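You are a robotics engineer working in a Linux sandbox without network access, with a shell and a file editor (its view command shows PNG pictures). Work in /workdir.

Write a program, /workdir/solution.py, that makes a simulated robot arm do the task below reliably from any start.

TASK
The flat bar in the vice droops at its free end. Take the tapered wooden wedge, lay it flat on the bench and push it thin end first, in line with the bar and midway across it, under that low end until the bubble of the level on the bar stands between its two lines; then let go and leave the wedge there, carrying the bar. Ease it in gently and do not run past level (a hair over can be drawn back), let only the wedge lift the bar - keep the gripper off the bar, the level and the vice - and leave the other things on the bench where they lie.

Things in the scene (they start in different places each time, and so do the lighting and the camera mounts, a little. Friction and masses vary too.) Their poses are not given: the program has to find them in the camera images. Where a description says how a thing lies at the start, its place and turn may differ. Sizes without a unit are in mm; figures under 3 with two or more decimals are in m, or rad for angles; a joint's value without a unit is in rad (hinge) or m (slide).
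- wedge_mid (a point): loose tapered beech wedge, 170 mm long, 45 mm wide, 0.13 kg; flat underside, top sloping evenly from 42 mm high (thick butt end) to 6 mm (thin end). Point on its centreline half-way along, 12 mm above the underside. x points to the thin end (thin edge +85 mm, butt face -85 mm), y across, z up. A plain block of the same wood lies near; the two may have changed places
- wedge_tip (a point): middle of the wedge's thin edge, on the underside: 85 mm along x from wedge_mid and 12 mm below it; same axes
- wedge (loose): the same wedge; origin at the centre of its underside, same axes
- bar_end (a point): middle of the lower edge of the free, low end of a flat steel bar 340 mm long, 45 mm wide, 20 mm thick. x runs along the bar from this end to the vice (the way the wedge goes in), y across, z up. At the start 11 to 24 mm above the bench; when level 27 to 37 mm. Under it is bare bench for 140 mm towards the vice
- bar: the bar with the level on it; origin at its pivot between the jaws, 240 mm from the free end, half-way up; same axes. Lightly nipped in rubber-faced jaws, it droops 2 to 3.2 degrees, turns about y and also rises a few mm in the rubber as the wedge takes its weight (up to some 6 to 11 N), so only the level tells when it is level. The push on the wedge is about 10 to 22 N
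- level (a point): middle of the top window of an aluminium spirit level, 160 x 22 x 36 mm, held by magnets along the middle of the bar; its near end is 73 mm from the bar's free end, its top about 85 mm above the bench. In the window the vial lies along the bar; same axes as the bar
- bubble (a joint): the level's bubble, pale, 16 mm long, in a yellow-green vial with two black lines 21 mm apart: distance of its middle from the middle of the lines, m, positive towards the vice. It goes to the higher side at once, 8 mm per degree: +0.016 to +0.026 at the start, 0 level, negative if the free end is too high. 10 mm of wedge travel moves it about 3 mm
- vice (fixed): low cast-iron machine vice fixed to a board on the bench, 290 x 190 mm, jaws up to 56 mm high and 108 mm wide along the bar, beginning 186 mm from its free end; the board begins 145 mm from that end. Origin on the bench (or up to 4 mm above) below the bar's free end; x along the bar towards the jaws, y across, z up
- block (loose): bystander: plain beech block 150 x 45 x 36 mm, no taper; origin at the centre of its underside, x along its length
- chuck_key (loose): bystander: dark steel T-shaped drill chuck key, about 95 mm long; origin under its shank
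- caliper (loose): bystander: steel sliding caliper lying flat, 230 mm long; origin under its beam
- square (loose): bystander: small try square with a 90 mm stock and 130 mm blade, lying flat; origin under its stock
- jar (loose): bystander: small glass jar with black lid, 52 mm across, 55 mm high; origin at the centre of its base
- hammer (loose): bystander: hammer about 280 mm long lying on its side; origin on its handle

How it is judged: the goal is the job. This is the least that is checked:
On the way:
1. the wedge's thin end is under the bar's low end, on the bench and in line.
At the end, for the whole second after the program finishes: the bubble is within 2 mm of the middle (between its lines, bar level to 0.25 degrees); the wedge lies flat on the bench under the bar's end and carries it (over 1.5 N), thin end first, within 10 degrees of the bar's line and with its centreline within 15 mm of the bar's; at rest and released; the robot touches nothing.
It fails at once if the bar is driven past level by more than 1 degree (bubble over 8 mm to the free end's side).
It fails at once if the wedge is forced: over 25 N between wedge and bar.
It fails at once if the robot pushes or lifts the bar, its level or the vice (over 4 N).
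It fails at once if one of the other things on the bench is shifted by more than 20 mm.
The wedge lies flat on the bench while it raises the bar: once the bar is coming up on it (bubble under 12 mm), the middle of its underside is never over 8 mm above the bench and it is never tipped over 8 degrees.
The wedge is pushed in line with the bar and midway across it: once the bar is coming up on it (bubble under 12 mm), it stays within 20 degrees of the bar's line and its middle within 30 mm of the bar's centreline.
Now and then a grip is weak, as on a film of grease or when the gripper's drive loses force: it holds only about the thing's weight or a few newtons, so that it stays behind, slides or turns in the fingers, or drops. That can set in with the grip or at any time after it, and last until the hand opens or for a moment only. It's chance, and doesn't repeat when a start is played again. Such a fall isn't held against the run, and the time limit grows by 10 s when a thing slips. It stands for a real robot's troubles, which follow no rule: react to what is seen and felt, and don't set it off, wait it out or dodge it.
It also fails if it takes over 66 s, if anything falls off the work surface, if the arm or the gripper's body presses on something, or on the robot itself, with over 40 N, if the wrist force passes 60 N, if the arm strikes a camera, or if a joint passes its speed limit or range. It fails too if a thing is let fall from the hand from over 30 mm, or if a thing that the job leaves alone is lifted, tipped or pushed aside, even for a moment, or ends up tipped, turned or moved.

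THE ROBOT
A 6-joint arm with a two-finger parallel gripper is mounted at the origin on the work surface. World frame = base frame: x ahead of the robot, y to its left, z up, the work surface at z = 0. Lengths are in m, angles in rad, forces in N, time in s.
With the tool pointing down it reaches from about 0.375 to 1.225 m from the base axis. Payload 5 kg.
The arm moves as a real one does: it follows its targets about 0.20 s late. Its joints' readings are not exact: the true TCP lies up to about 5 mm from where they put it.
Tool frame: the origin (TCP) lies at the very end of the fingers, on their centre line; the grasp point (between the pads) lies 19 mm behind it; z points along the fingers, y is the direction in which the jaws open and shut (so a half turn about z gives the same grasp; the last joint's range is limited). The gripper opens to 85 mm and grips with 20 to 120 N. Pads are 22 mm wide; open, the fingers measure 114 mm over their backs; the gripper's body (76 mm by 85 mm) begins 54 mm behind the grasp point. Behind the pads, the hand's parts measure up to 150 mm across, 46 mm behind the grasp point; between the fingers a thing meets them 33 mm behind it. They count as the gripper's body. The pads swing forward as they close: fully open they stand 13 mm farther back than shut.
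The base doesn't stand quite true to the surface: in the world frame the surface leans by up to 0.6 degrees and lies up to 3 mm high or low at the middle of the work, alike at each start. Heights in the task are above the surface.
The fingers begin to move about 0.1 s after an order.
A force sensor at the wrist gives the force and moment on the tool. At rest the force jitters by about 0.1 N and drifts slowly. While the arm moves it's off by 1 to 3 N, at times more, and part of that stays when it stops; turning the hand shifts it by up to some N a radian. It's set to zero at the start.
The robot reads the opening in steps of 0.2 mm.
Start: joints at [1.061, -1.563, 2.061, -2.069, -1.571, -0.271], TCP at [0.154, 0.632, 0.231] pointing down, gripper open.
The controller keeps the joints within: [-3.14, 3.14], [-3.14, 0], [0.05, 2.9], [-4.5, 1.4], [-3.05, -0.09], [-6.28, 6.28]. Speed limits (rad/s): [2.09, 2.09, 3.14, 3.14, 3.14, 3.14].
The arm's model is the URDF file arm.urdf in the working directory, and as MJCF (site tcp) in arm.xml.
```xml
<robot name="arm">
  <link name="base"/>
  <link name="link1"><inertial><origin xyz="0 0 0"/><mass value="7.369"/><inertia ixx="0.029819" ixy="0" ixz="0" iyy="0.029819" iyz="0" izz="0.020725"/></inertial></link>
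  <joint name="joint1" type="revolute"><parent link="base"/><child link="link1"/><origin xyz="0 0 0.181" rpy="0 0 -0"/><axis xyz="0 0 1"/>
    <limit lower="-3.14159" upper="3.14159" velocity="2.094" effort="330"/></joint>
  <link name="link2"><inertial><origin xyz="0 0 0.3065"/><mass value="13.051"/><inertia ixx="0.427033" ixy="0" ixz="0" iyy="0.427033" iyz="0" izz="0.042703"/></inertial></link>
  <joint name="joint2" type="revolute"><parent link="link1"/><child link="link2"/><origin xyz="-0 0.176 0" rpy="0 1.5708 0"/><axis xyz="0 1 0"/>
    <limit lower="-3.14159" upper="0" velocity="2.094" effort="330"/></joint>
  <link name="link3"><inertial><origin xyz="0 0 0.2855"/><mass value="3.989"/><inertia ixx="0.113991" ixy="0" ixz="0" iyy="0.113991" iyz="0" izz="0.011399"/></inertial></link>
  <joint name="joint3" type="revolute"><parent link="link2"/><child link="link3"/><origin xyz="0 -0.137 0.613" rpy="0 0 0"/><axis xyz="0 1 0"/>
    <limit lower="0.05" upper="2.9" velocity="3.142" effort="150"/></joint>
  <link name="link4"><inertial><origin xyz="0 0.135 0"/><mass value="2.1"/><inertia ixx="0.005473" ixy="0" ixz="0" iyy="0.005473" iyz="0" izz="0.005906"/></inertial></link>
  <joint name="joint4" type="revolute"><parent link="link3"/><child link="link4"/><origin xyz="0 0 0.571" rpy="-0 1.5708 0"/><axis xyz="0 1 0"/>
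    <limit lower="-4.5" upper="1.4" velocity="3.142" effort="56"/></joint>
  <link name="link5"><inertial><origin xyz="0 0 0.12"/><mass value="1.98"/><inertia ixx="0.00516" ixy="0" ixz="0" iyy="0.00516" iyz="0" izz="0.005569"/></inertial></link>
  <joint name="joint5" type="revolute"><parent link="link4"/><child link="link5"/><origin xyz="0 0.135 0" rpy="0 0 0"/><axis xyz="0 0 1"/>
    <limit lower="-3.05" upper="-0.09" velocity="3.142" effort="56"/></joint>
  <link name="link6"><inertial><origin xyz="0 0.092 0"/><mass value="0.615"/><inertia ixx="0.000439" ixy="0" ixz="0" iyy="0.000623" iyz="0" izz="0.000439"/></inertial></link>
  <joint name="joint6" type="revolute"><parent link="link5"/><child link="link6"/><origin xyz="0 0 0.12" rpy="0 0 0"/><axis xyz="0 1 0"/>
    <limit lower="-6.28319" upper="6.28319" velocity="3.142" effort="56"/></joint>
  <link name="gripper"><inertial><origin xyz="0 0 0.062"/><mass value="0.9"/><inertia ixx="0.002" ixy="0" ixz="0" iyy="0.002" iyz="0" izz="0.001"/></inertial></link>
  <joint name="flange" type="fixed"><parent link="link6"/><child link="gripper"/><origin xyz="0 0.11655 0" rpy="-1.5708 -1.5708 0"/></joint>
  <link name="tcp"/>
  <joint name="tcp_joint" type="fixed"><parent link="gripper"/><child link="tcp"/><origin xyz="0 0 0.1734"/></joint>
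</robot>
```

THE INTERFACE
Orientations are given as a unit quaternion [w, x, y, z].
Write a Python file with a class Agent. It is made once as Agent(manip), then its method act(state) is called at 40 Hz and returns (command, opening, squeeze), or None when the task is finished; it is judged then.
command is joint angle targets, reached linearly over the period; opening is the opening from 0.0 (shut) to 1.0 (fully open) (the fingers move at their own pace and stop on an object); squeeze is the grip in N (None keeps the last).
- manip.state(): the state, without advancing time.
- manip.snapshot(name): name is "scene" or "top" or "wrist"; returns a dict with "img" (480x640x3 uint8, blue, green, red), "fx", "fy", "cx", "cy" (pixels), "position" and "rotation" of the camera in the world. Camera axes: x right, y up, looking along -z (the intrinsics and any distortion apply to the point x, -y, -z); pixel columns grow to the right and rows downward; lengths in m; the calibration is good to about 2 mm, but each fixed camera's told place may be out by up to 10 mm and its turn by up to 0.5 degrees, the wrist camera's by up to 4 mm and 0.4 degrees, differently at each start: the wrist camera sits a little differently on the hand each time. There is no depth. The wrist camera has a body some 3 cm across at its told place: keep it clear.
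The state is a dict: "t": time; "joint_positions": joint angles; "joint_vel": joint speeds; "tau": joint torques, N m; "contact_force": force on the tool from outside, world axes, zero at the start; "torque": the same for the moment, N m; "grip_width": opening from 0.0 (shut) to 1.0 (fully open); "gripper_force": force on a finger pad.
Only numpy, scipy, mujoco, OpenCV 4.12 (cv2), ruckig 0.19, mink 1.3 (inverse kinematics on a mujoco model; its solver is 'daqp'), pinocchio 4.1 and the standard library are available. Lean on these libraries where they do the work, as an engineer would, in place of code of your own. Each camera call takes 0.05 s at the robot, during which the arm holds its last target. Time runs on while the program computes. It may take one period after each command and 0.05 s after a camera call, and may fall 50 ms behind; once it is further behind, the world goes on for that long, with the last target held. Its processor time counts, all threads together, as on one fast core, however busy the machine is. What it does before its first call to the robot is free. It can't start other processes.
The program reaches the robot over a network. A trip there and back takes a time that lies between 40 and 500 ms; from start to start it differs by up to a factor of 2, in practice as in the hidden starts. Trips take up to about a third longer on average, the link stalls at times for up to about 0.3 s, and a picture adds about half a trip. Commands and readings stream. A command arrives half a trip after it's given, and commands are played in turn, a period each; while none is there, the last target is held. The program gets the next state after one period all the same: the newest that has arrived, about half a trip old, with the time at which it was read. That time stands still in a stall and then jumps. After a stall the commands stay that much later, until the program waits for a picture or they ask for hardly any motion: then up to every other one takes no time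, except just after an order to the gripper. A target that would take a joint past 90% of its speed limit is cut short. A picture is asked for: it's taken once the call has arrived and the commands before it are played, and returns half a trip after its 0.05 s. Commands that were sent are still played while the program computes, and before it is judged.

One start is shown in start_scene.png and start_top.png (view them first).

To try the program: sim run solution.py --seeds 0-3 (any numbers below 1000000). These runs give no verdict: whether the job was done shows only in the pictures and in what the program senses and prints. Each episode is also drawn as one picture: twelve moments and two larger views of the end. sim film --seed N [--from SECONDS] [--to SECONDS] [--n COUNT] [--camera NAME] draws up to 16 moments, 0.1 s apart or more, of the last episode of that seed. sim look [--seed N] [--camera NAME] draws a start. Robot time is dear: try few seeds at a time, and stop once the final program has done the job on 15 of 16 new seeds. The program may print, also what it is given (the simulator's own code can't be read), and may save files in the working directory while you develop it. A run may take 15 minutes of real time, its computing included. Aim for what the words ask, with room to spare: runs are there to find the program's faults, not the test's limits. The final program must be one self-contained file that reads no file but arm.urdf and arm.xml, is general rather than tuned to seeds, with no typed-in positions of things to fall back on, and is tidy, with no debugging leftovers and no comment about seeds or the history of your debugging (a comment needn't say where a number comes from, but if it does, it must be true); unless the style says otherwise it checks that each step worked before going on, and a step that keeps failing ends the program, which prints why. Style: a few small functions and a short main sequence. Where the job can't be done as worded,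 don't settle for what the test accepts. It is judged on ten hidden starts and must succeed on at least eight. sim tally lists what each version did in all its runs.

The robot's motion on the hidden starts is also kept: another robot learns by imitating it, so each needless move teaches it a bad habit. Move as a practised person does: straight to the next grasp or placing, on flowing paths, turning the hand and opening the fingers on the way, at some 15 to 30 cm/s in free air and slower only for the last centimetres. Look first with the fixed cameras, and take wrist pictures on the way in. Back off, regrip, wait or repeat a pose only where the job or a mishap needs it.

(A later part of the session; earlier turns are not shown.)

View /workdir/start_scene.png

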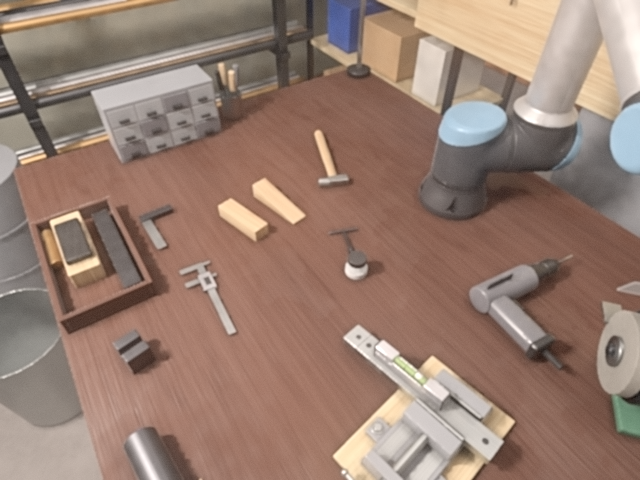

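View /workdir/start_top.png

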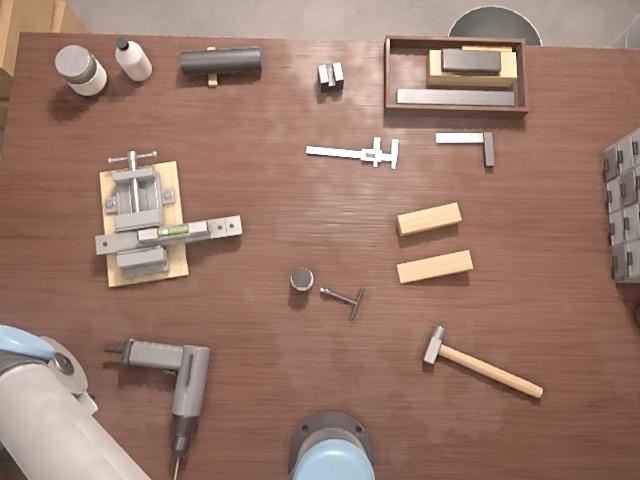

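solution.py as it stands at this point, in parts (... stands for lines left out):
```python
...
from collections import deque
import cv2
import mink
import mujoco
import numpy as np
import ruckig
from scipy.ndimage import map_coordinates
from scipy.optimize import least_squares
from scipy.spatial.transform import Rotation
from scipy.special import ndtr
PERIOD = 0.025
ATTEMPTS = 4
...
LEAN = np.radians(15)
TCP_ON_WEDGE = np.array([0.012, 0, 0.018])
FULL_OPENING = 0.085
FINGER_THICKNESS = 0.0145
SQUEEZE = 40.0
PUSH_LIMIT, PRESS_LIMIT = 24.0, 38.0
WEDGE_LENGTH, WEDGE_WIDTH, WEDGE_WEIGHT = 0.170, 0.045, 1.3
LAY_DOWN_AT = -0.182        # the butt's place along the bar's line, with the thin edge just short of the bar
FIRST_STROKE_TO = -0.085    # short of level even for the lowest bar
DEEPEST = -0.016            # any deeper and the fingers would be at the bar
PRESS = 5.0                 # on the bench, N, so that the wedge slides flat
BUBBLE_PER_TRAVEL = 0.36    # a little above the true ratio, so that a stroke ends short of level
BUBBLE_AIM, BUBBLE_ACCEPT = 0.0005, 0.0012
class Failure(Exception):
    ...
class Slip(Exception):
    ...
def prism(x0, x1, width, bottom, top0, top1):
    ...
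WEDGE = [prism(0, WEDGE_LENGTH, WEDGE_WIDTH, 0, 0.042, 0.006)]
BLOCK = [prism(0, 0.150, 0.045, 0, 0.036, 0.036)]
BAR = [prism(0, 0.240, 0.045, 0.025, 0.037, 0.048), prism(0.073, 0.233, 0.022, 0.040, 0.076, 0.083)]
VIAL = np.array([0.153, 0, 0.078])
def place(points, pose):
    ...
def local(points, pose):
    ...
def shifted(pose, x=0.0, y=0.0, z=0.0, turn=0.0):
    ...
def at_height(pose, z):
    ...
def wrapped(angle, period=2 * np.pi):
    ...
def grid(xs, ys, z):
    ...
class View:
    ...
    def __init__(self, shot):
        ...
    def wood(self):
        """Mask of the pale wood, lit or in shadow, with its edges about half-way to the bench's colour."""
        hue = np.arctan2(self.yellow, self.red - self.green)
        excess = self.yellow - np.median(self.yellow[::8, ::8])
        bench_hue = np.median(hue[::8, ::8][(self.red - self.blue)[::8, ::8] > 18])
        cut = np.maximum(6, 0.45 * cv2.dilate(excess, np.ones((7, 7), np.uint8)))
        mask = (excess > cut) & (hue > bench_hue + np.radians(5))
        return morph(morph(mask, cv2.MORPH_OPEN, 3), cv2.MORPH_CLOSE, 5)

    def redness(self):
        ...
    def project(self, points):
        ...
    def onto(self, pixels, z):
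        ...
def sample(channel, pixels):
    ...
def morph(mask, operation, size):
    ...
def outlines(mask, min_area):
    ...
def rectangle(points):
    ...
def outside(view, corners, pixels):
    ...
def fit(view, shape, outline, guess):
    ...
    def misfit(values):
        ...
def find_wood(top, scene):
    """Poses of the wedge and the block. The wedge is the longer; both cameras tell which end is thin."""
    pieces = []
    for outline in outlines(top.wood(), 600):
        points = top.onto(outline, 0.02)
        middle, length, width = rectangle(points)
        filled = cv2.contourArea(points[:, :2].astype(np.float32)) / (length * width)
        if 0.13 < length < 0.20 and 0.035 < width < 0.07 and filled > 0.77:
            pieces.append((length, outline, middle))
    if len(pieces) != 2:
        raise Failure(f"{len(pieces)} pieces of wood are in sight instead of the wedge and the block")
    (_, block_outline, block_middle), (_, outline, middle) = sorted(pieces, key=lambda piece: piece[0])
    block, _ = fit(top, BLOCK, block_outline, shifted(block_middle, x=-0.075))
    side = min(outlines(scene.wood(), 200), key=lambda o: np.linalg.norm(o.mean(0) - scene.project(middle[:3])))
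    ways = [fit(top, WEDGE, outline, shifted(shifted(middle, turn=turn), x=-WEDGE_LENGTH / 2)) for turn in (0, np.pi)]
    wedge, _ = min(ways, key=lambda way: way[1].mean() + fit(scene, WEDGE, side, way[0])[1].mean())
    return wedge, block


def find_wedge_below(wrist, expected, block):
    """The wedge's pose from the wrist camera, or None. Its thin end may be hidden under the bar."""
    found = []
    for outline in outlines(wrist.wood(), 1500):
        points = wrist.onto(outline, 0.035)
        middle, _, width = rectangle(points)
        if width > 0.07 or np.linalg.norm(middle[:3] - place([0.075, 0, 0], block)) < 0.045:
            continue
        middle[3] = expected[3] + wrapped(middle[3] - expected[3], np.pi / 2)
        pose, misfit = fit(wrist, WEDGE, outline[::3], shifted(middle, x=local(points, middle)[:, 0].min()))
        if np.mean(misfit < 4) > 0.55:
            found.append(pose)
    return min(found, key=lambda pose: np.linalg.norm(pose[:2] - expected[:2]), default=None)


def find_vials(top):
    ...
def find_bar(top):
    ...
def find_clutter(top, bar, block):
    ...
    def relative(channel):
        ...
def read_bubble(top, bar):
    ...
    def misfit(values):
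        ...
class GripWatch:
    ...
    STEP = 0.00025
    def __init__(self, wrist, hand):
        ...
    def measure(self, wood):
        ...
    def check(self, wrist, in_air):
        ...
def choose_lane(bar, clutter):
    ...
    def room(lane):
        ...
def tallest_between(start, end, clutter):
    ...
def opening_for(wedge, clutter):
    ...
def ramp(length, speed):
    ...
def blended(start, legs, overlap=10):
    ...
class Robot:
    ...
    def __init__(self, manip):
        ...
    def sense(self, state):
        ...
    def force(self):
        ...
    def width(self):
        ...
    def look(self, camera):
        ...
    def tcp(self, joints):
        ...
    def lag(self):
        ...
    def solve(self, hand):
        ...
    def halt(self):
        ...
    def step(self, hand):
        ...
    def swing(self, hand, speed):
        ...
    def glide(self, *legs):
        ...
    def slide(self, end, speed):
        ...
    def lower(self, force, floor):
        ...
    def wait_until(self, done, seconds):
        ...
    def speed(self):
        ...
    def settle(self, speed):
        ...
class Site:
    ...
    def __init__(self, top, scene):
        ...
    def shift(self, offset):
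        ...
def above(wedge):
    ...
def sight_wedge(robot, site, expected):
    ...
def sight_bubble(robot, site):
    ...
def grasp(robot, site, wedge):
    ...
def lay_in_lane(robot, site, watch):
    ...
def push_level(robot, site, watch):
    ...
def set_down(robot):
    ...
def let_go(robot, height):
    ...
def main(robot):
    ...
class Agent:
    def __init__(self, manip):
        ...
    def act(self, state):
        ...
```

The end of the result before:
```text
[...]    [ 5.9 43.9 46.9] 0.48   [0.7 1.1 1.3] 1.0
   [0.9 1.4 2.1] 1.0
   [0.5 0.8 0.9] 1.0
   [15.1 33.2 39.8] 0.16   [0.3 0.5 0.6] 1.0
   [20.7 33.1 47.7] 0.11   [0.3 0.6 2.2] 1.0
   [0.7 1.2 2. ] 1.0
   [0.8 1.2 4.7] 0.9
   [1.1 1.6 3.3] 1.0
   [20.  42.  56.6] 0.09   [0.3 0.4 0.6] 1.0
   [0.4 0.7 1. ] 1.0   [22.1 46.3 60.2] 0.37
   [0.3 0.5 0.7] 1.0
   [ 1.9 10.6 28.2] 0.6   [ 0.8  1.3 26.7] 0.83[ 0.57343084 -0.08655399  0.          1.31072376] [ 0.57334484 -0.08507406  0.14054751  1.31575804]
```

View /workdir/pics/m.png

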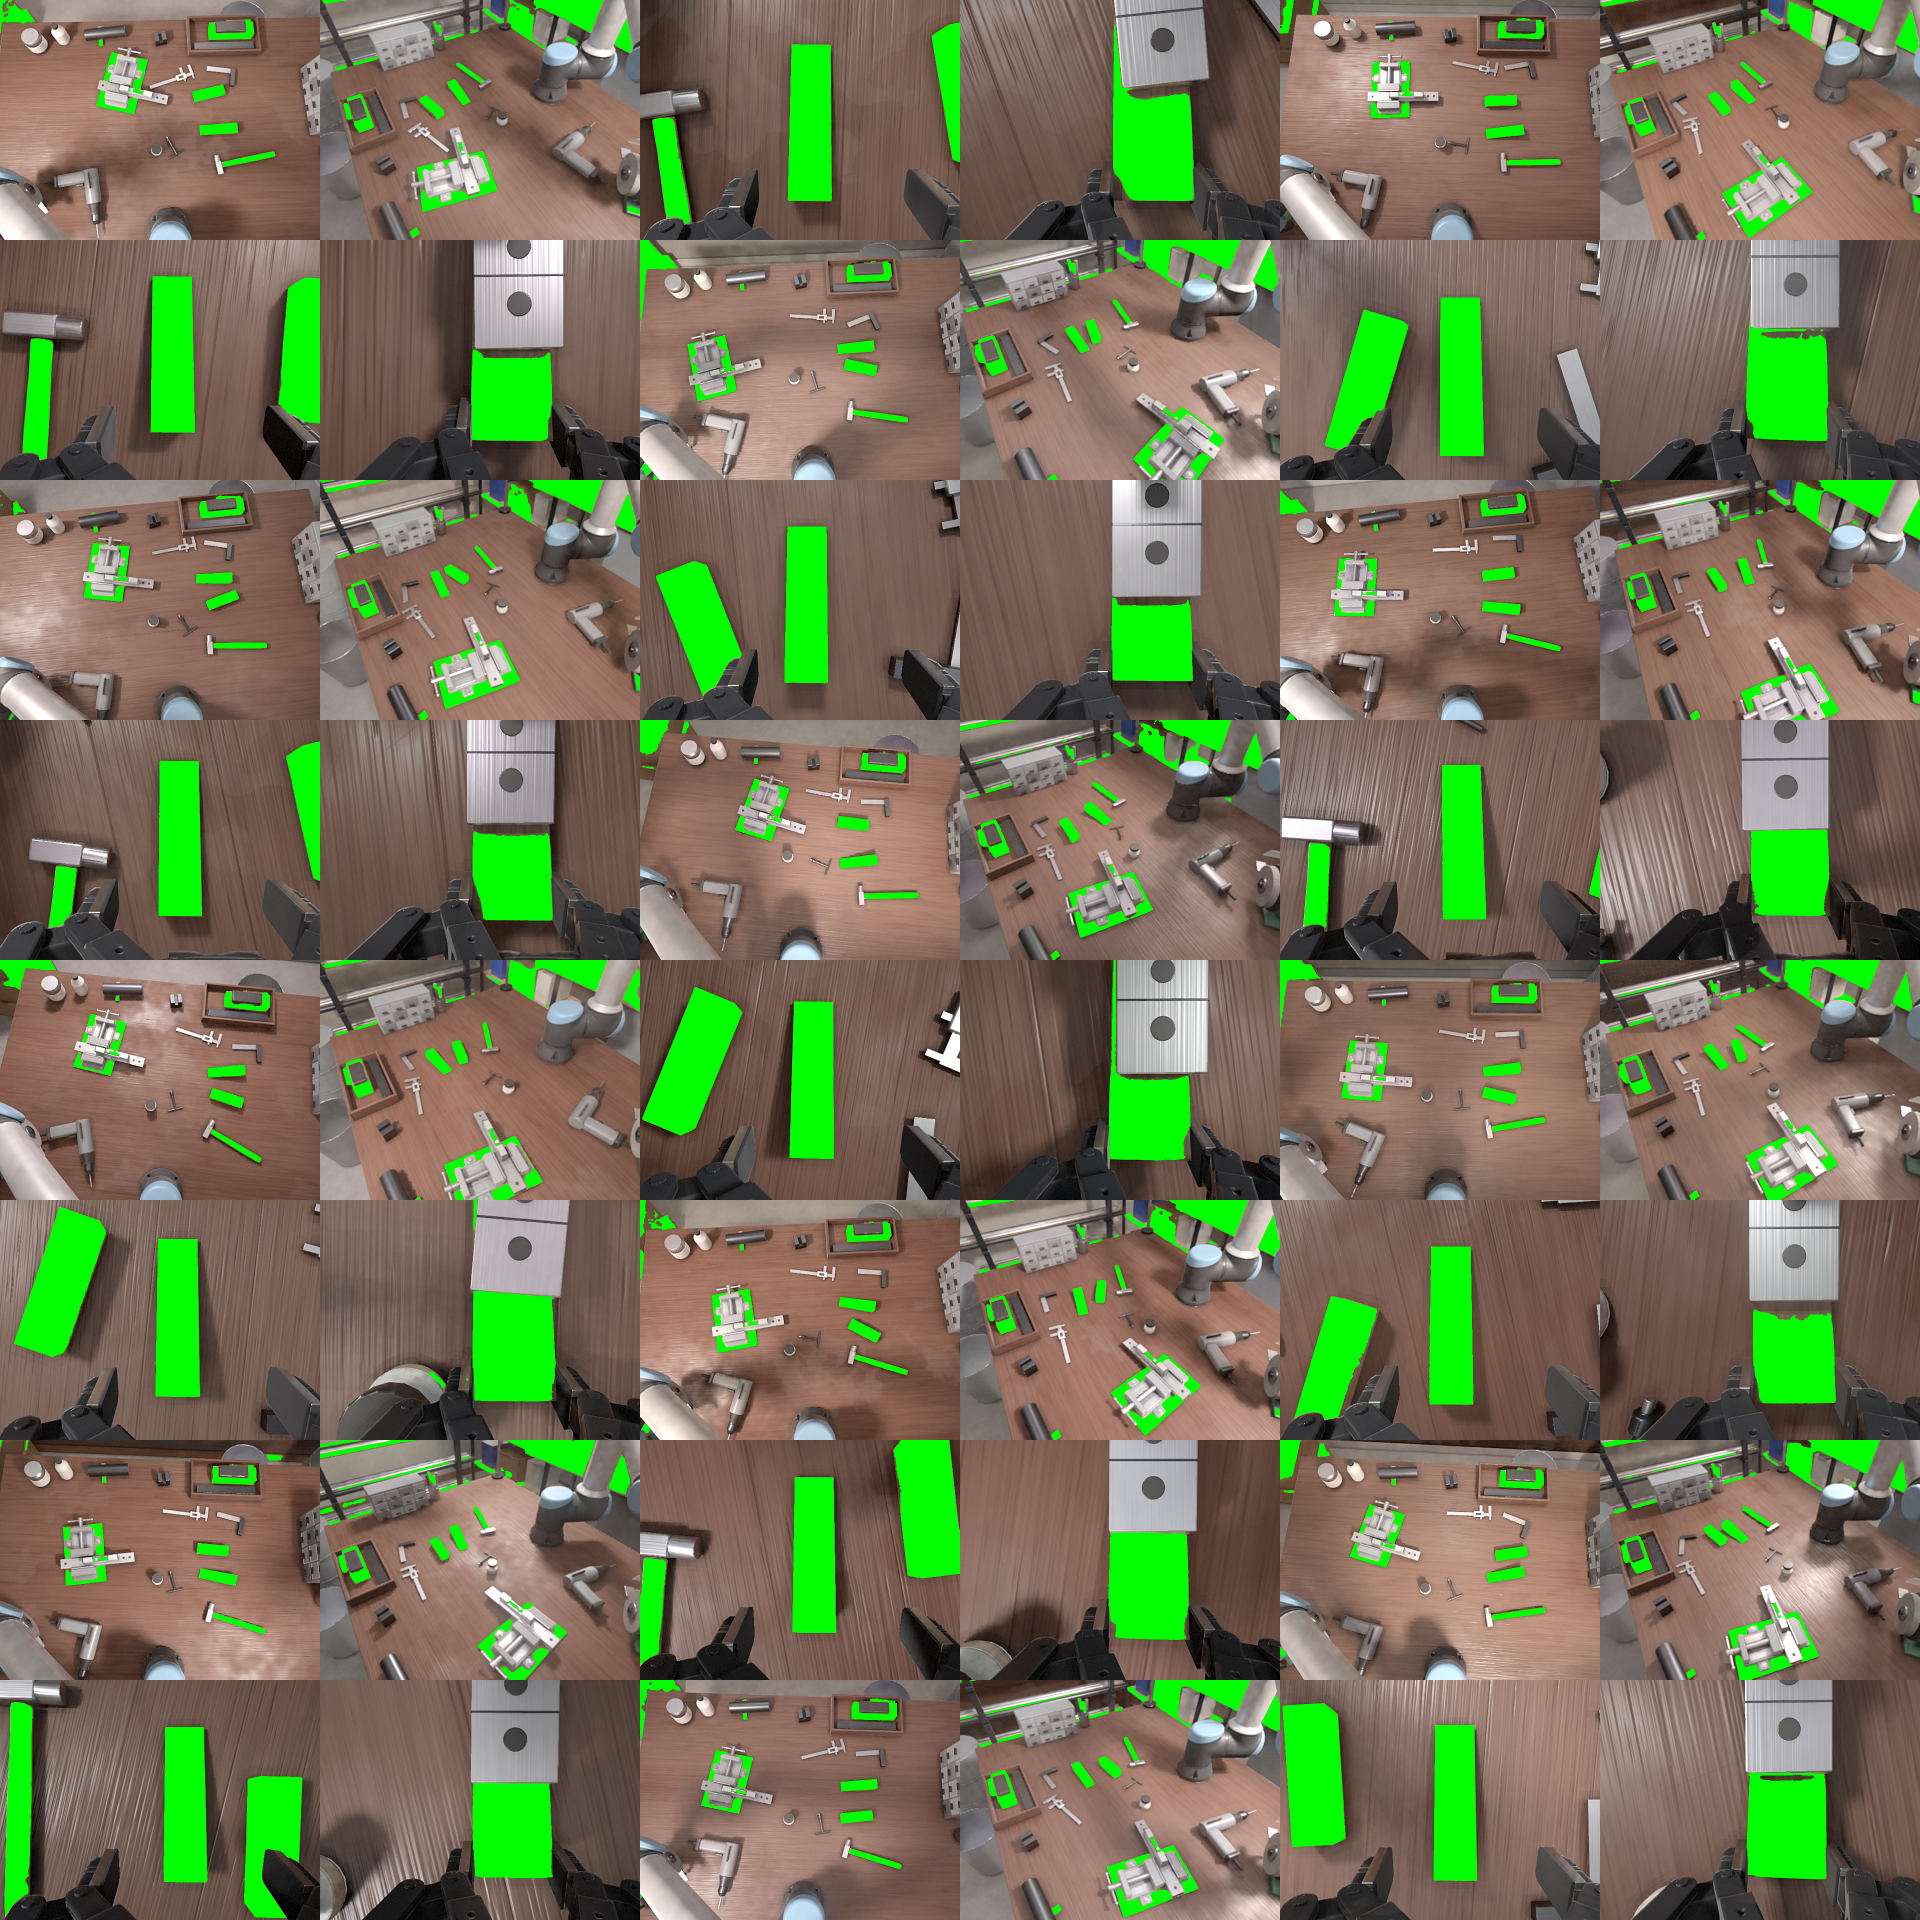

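```bash
cd /workdir; python - <<'E'
s=open('solution.py').read()
def rep(a,b):
    global s
    assert s.count(a)==1,a
    s=s.replace(a,b)
rep("cv2.MORPH_CLOSE, 5)","cv2.MORPH_CLOSE, 3)")
rep("0.13 < length < 0.20","0.135 < length < 0.21")
rep('''        if width > 0.07 or np.linalg.norm(middle[:3] - place([0.075, 0, 0], block)) < 0.045:
''','''        x, y, _ = local(middle[:3], block)
        if width > 0.07 or (-0.02 < x < 0.17 and abs(y) < 0.04):
''')
rep("way[1].mean() + fit(scene, WEDGE, side, way[0])[1].mean())","way[1].mean() + fit(scene, WEDGE, side, way[0])[1].clip(0, 3).mean())")
open('solution.py','w').write(s)
E
cat > inj_tail.py <<'E'

_A2=Agent
class Agent(_A2):
    n=0; fired=False; active=False
    def act(s,st):
        out=super().act(st)
        if out is None: return out
        tag=_D['log'][-1][3]; r=s.robot
        if not s.fired and tag==TAG:
            s.n+=1
            if s.n>=AT: s.fired=s.active=True; s.n=0; print('  inject',st['t'],r.hand.round(3))
        if s.active:
            s.n+=1
            if r.opening>0.05 or s.n>DUR: s.active=False
            else: return out[0],0.049/0.085,out[2]
        return out
E
mk(){ (cat solution.py dev_tail.py; echo "TAG,AT,DUR=$2"; cat inj_tail.py) > $1; }
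mk inj1.py "'lay_in_lane/glide',50,14"; mk inj2.py "'push_level/slide',115,1000"; mk inj3.py "'push_level/slide',30,1000"
sim run inj1.py --seeds 3-4 | grep -v drawn; sim run inj2.py --seeds 2 | grep -v drawn;  sim run inj3.py --seeds 5 | grep -v drawn; python ev.py 4
```

```bash
cd /workdir; for s in $(seq 200 299); do f=$(sim look --seed $s --camera top | awk '{print $2}'); mv $f looks/top_$s.png; done; cat > t8.py <<'E'
from solution import *
import pickle,glob
c=pickle.load(open('data/cap_11.pkl','rb'));n=0;bad=[]
for f in sorted(glob.glob('looks/*')):
    top=View(dict(c['top'],img=cv2.imread(f)));L=[];n+=1
    for outline in outlines(top.wood(), 600):
        points = top.onto(outline, 0.02)
        m, length, width = rectangle(points)
        filled = cv2.contourArea(points[:, :2].astype(np.float32)) / (length * width)
        if 0.135 < length < 0.21 and 0.035 < width < 0.07 and filled>.77: L.append((length,outline,m))
    try:
        if len(L)!=2: raise Failure('pieces %d'%len(L))
        L.sort(key=lambda a:a[0]);blk=fit(top,BLOCK,L[0][1],shifted(L[0][2],x=-.075))[0]
        ways = [fit(top, WEDGE, L[1][1], shifted(shifted(L[1][2], turn=turn), x=-WEDGE_LENGTH / 2)) for turn in (0, np.pi)]
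        w=min(ways,key=lambda a:a[1].mean())[0]
        if np.sin(w[3])<0 or L[1][0]-L[0][0]<.015: print(f,'dir',np.sin(w[3]),L[1][0]-L[0][0])
        b=find_bar(top);cl=find_clutter(top,b,blk);l=choose_lane(b,cl);bb=read_bubble(top,b);op=opening_for(w,cl)
        if l[3]!=b[3] or bb is None or not .014<bb<.028 or op<.067: print(f,round(np.degrees(l[3]-b[3]),1),bb,op)
    except Failure as e: print(f,e);bad.append(f)
print(n,len(bad))
ims=[cv2.resize(cv2.imread(f)[110:350,170:510],None,fx=1.4,fy=1.4) for f in bad]
while len(ims)%4: ims.append(ims[0]*0)
cv2.imwrite('pics/m.png',np.vstack([np.hstack(ims[i:i+4]) for i in range(0,len(ims),4)]))
E
python t8.py
```

View /workdir/pics/m.png

```text
seed 3: ran (31.59 s, 0.07 s of it while the program computed)
  peaks (forces smoothed over 0.04 s; joint_speed as a share of its limit): {'wrist_N': 11.16, 'joint_speed': 0.24}
  printed:
      inject 8.1583 [ 0.482 -0.274  0.052  1.662]
    taking the wedge again: the wedge left the fingers
    taking the wedge again: the wedge left the fingers
      t 24.6 depth -85.0 bubble 12.70 F [-3.8 -0.   3.2]
      t 26.2 depth -49.7 bubble 1.40 F [-6.2  0.   3.2]
      t 26.9 depth -45.8 bubble 0.23 F [-7.2 -0.   3.1]
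      t 28.1 depth -60.8 bubble 0.33 F [-0.5 -0.1  0.3]
    wedge released, bubble at +0.3 mm
      done at 28.1 [(0.0, 0.0), (-0.2, 0.0), (-0.2, 0.0), (None, 0.0), (None, 0.0), (None, 0.0)] [-0.6 13.7 45.5]
       data/run_1799215442482.pkl
seed 4: ran (26.53 s, 0.07 s of it while the program computed)
  peaks (forces smoothed over 0.04 s; joint_speed as a share of its limit): {'wrist_N': 14.29, 'joint_speed': 0.27}
  printed:
      inject 8.325 [ 0.476 -0.24   0.036  1.566]
    taking the wedge again: the wedge left the fingers
      t 19.2 depth -85.0 bubble 14.13 F [-3.2 -0.   4.6]
      t 20.8 depth -45.8 bubble 1.68 F [-6.7 -0.   5. ]
      t 21.7 depth -41.1 bubble 0.48 F [-6.9  0.1  4.7]
      t 23.0 depth -56.1 bubble 0.12 F [-0.2 -0.3  0.4]
    wedge released, bubble at +0.1 mm
      done at 23.0 [(0.0, -0.1), (0.0, -0.3), (None, 0.0), (None, 0.3), (None, 0.5)] [ 0.2 12.3 44.1]
       data/run_1799215434842.pkl
2 run
seed 2: ran (25.71 s, 0.07 s of it while the program computed)
  peaks (forces smoothed over 0.04 s; joint_speed as a share of its limit): {'wrist_N': 12.22, 'joint_speed': 0.24}
  printed:
      t 13.0 depth -85.0 bubble 13.12 F [-4.3 -0.1  4.8]
      inject 13.475 [ 0.562 -0.025  0.     1.359]
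    taking the wedge again: the wedge slid in the fingers
      t 18.3 depth -82.7 bubble 11.54 F [-0.6  2.3  8.9]
      t 20.0 depth -50.7 bubble 2.36 F [-7.4 -0.1  5. ]
      t 21.0 depth -44.1 bubble 0.22 F [-8.1 -0.2  4.6]
      t 22.2 depth -59.1 bubble 0.55 F [-0.3 -0.1  0.9]
    wedge released, bubble at +0.5 mm
      done at 22.2 [(-0.3, -0.3), (None, 0.0), (None, 14.1), (None, 0.0), (None, 0.3), (None, 0.3)] [-0.1 13.3  0. ]
       data/run_1799215476926.pkl
1 run
seed 5: ran (25.99 s, 0.07 s of it while the program computed)
  peaks (forces smoothed over 0.04 s; joint_speed as a share of its limit): {'wrist_N': 12.13, 'joint_speed': 0.25}
  printed:
      inject 11.225 [0.519 0.051 0.002 1.462]
    taking the wedge again: the wedge slid in the fingers
      t 19.0 depth -85.0 bubble 13.10 F [-4.6  0.   5.8]
      t 20.6 depth -48.6 bubble 1.31 F [-8.1 -0.3  6.1]
      t 21.3 depth -45.0 bubble 0.43 F [-8.5 -0.7  5.5]
      t 22.5 depth -60.0 bubble 0.40 F [-0.7 -0.   0.6]
    wedge released, bubble at +0.4 mm
      done at 22.5 [(0.0, 0.0), (None, 14.6), (None, 0.0), (None, 0.0), (None, 0.0)] [-1.  13.8 45. ]
       data/run_1799215509452.pkl
1 run
434842 truth 0.38 (lines 21.0) top [0.48, 0.12] err -0.25 tan -0.21 0.27 Fmax 24 land z [0.9 1. ]
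442482 truth 0.43 (lines 21.4) top [0.23, 0.33] err -0.10 tan -0.15 0.30 Fmax 27 land z [1.8 1.6]
476926 truth -0.19 (lines 21.2) top [0.22, 0.55] err 0.73 tan -0.20 0.30 Fmax 27 land z [0.1 0.2]
509452 truth 0.25 (lines 21.1) top [0.43, 0.4] err 0.15 tan -0.31 0.25 Fmax 31 land z [1.8 0.5]
```

```text
looks/top_102.png something that must stay where it lies is in the way of the push
looks/top_109.png 2.1 0.02016258238852212 0.068
looks/top_121.png 6.3 0.020859406180418368 0.068
looks/top_122.png 0.0 0.0191011775915978 0.05996764373508454
looks/top_123.png something that must stay where it lies is in the way of the push
looks/top_126.png 1.4 0.02187849275268116 0.068
looks/top_131.png 0.7 0.023396207707841708 0.068
looks/top_134.png -4.2 0.022294935126778298 0.068
looks/top_135.png something that must stay where it lies is in the way of the push
looks/top_136.png something that must stay where it lies is in the way of the push
looks/top_143.png 4.9 0.020145639795100163 0.068
looks/top_202.png something that must stay where it lies is in the way of the push
looks/top_206.png something that must stay where it lies is in the way of the push
looks/top_207.png 2.8 0.018266096690328658 0.068
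looks/top_208.png pieces 3
looks/top_209.png something that must stay where it lies is in the way of the push
looks/top_221.png -3.5 0.022510808006929072 0.068
looks/top_222.png 0.7 0.018144929943216374 0.068
looks/top_223.png 7.0 0.019452674557262933 0.068
looks/top_225.png 0.7 0.020512215440220718 0.068
looks/top_229.png 2.8 0.020566921410148587 0.068
looks/top_238.png 5.6 0.01992717932711146 0.068
looks/top_239.png something that must stay where it lies is in the way of the push
looks/top_241.png something that must stay where it lies is in the way of the push
looks/top_242.png 7.0 0.019686248895035032 0.068
looks/top_246.png pieces 3
looks/top_248.png -4.9 0.02005445199114435 0.068
looks/top_250.png 2.8 0.024554948241319846 0.068
looks/top_251.png 0.0 0.02012685185138858 0.06512661337759519
looks/top_256.png 1.4 0.023744722719346776 0.068
looks/top_258.png 0.0 0.02061832734076657 0.06300461155355053
looks/top_259.png something that must stay where it lies is in the way of the push
looks/top_264.png something that must stay where it lies is in the way of the push
looks/top_267.png something that must stay where it lies is in the way of the push
looks/top_269.png something that must stay where it lies is in the way of the push
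looks/top_271.png something that must stay where it lies is in the way of the push
looks/top_274.png something that must stay where it lies is in the way of the push
looks/top_275.png 4.2 0.01904481846005849 0.068
looks/top_278.png 4.2 0.023197549093022424 0.068
looks/top_282.png -3.5 0.024235139615562083 0.068
looks/top_284.png the bar with its level is not in sight
looks/top_285.png something that must stay where it lies is in the way of the push
looks/top_289.png something that must stay where it lies is in the way of the push
looks/top_293.png 7.0 0.018117952221644775 0.068
looks/top_294.png -4.9 0.0221679981328913 0.068
looks/top_295.png something that must stay where it lies is in the way of the push
looks/top_297.png something that must stay where it lies is in the way of the push
148 22
```

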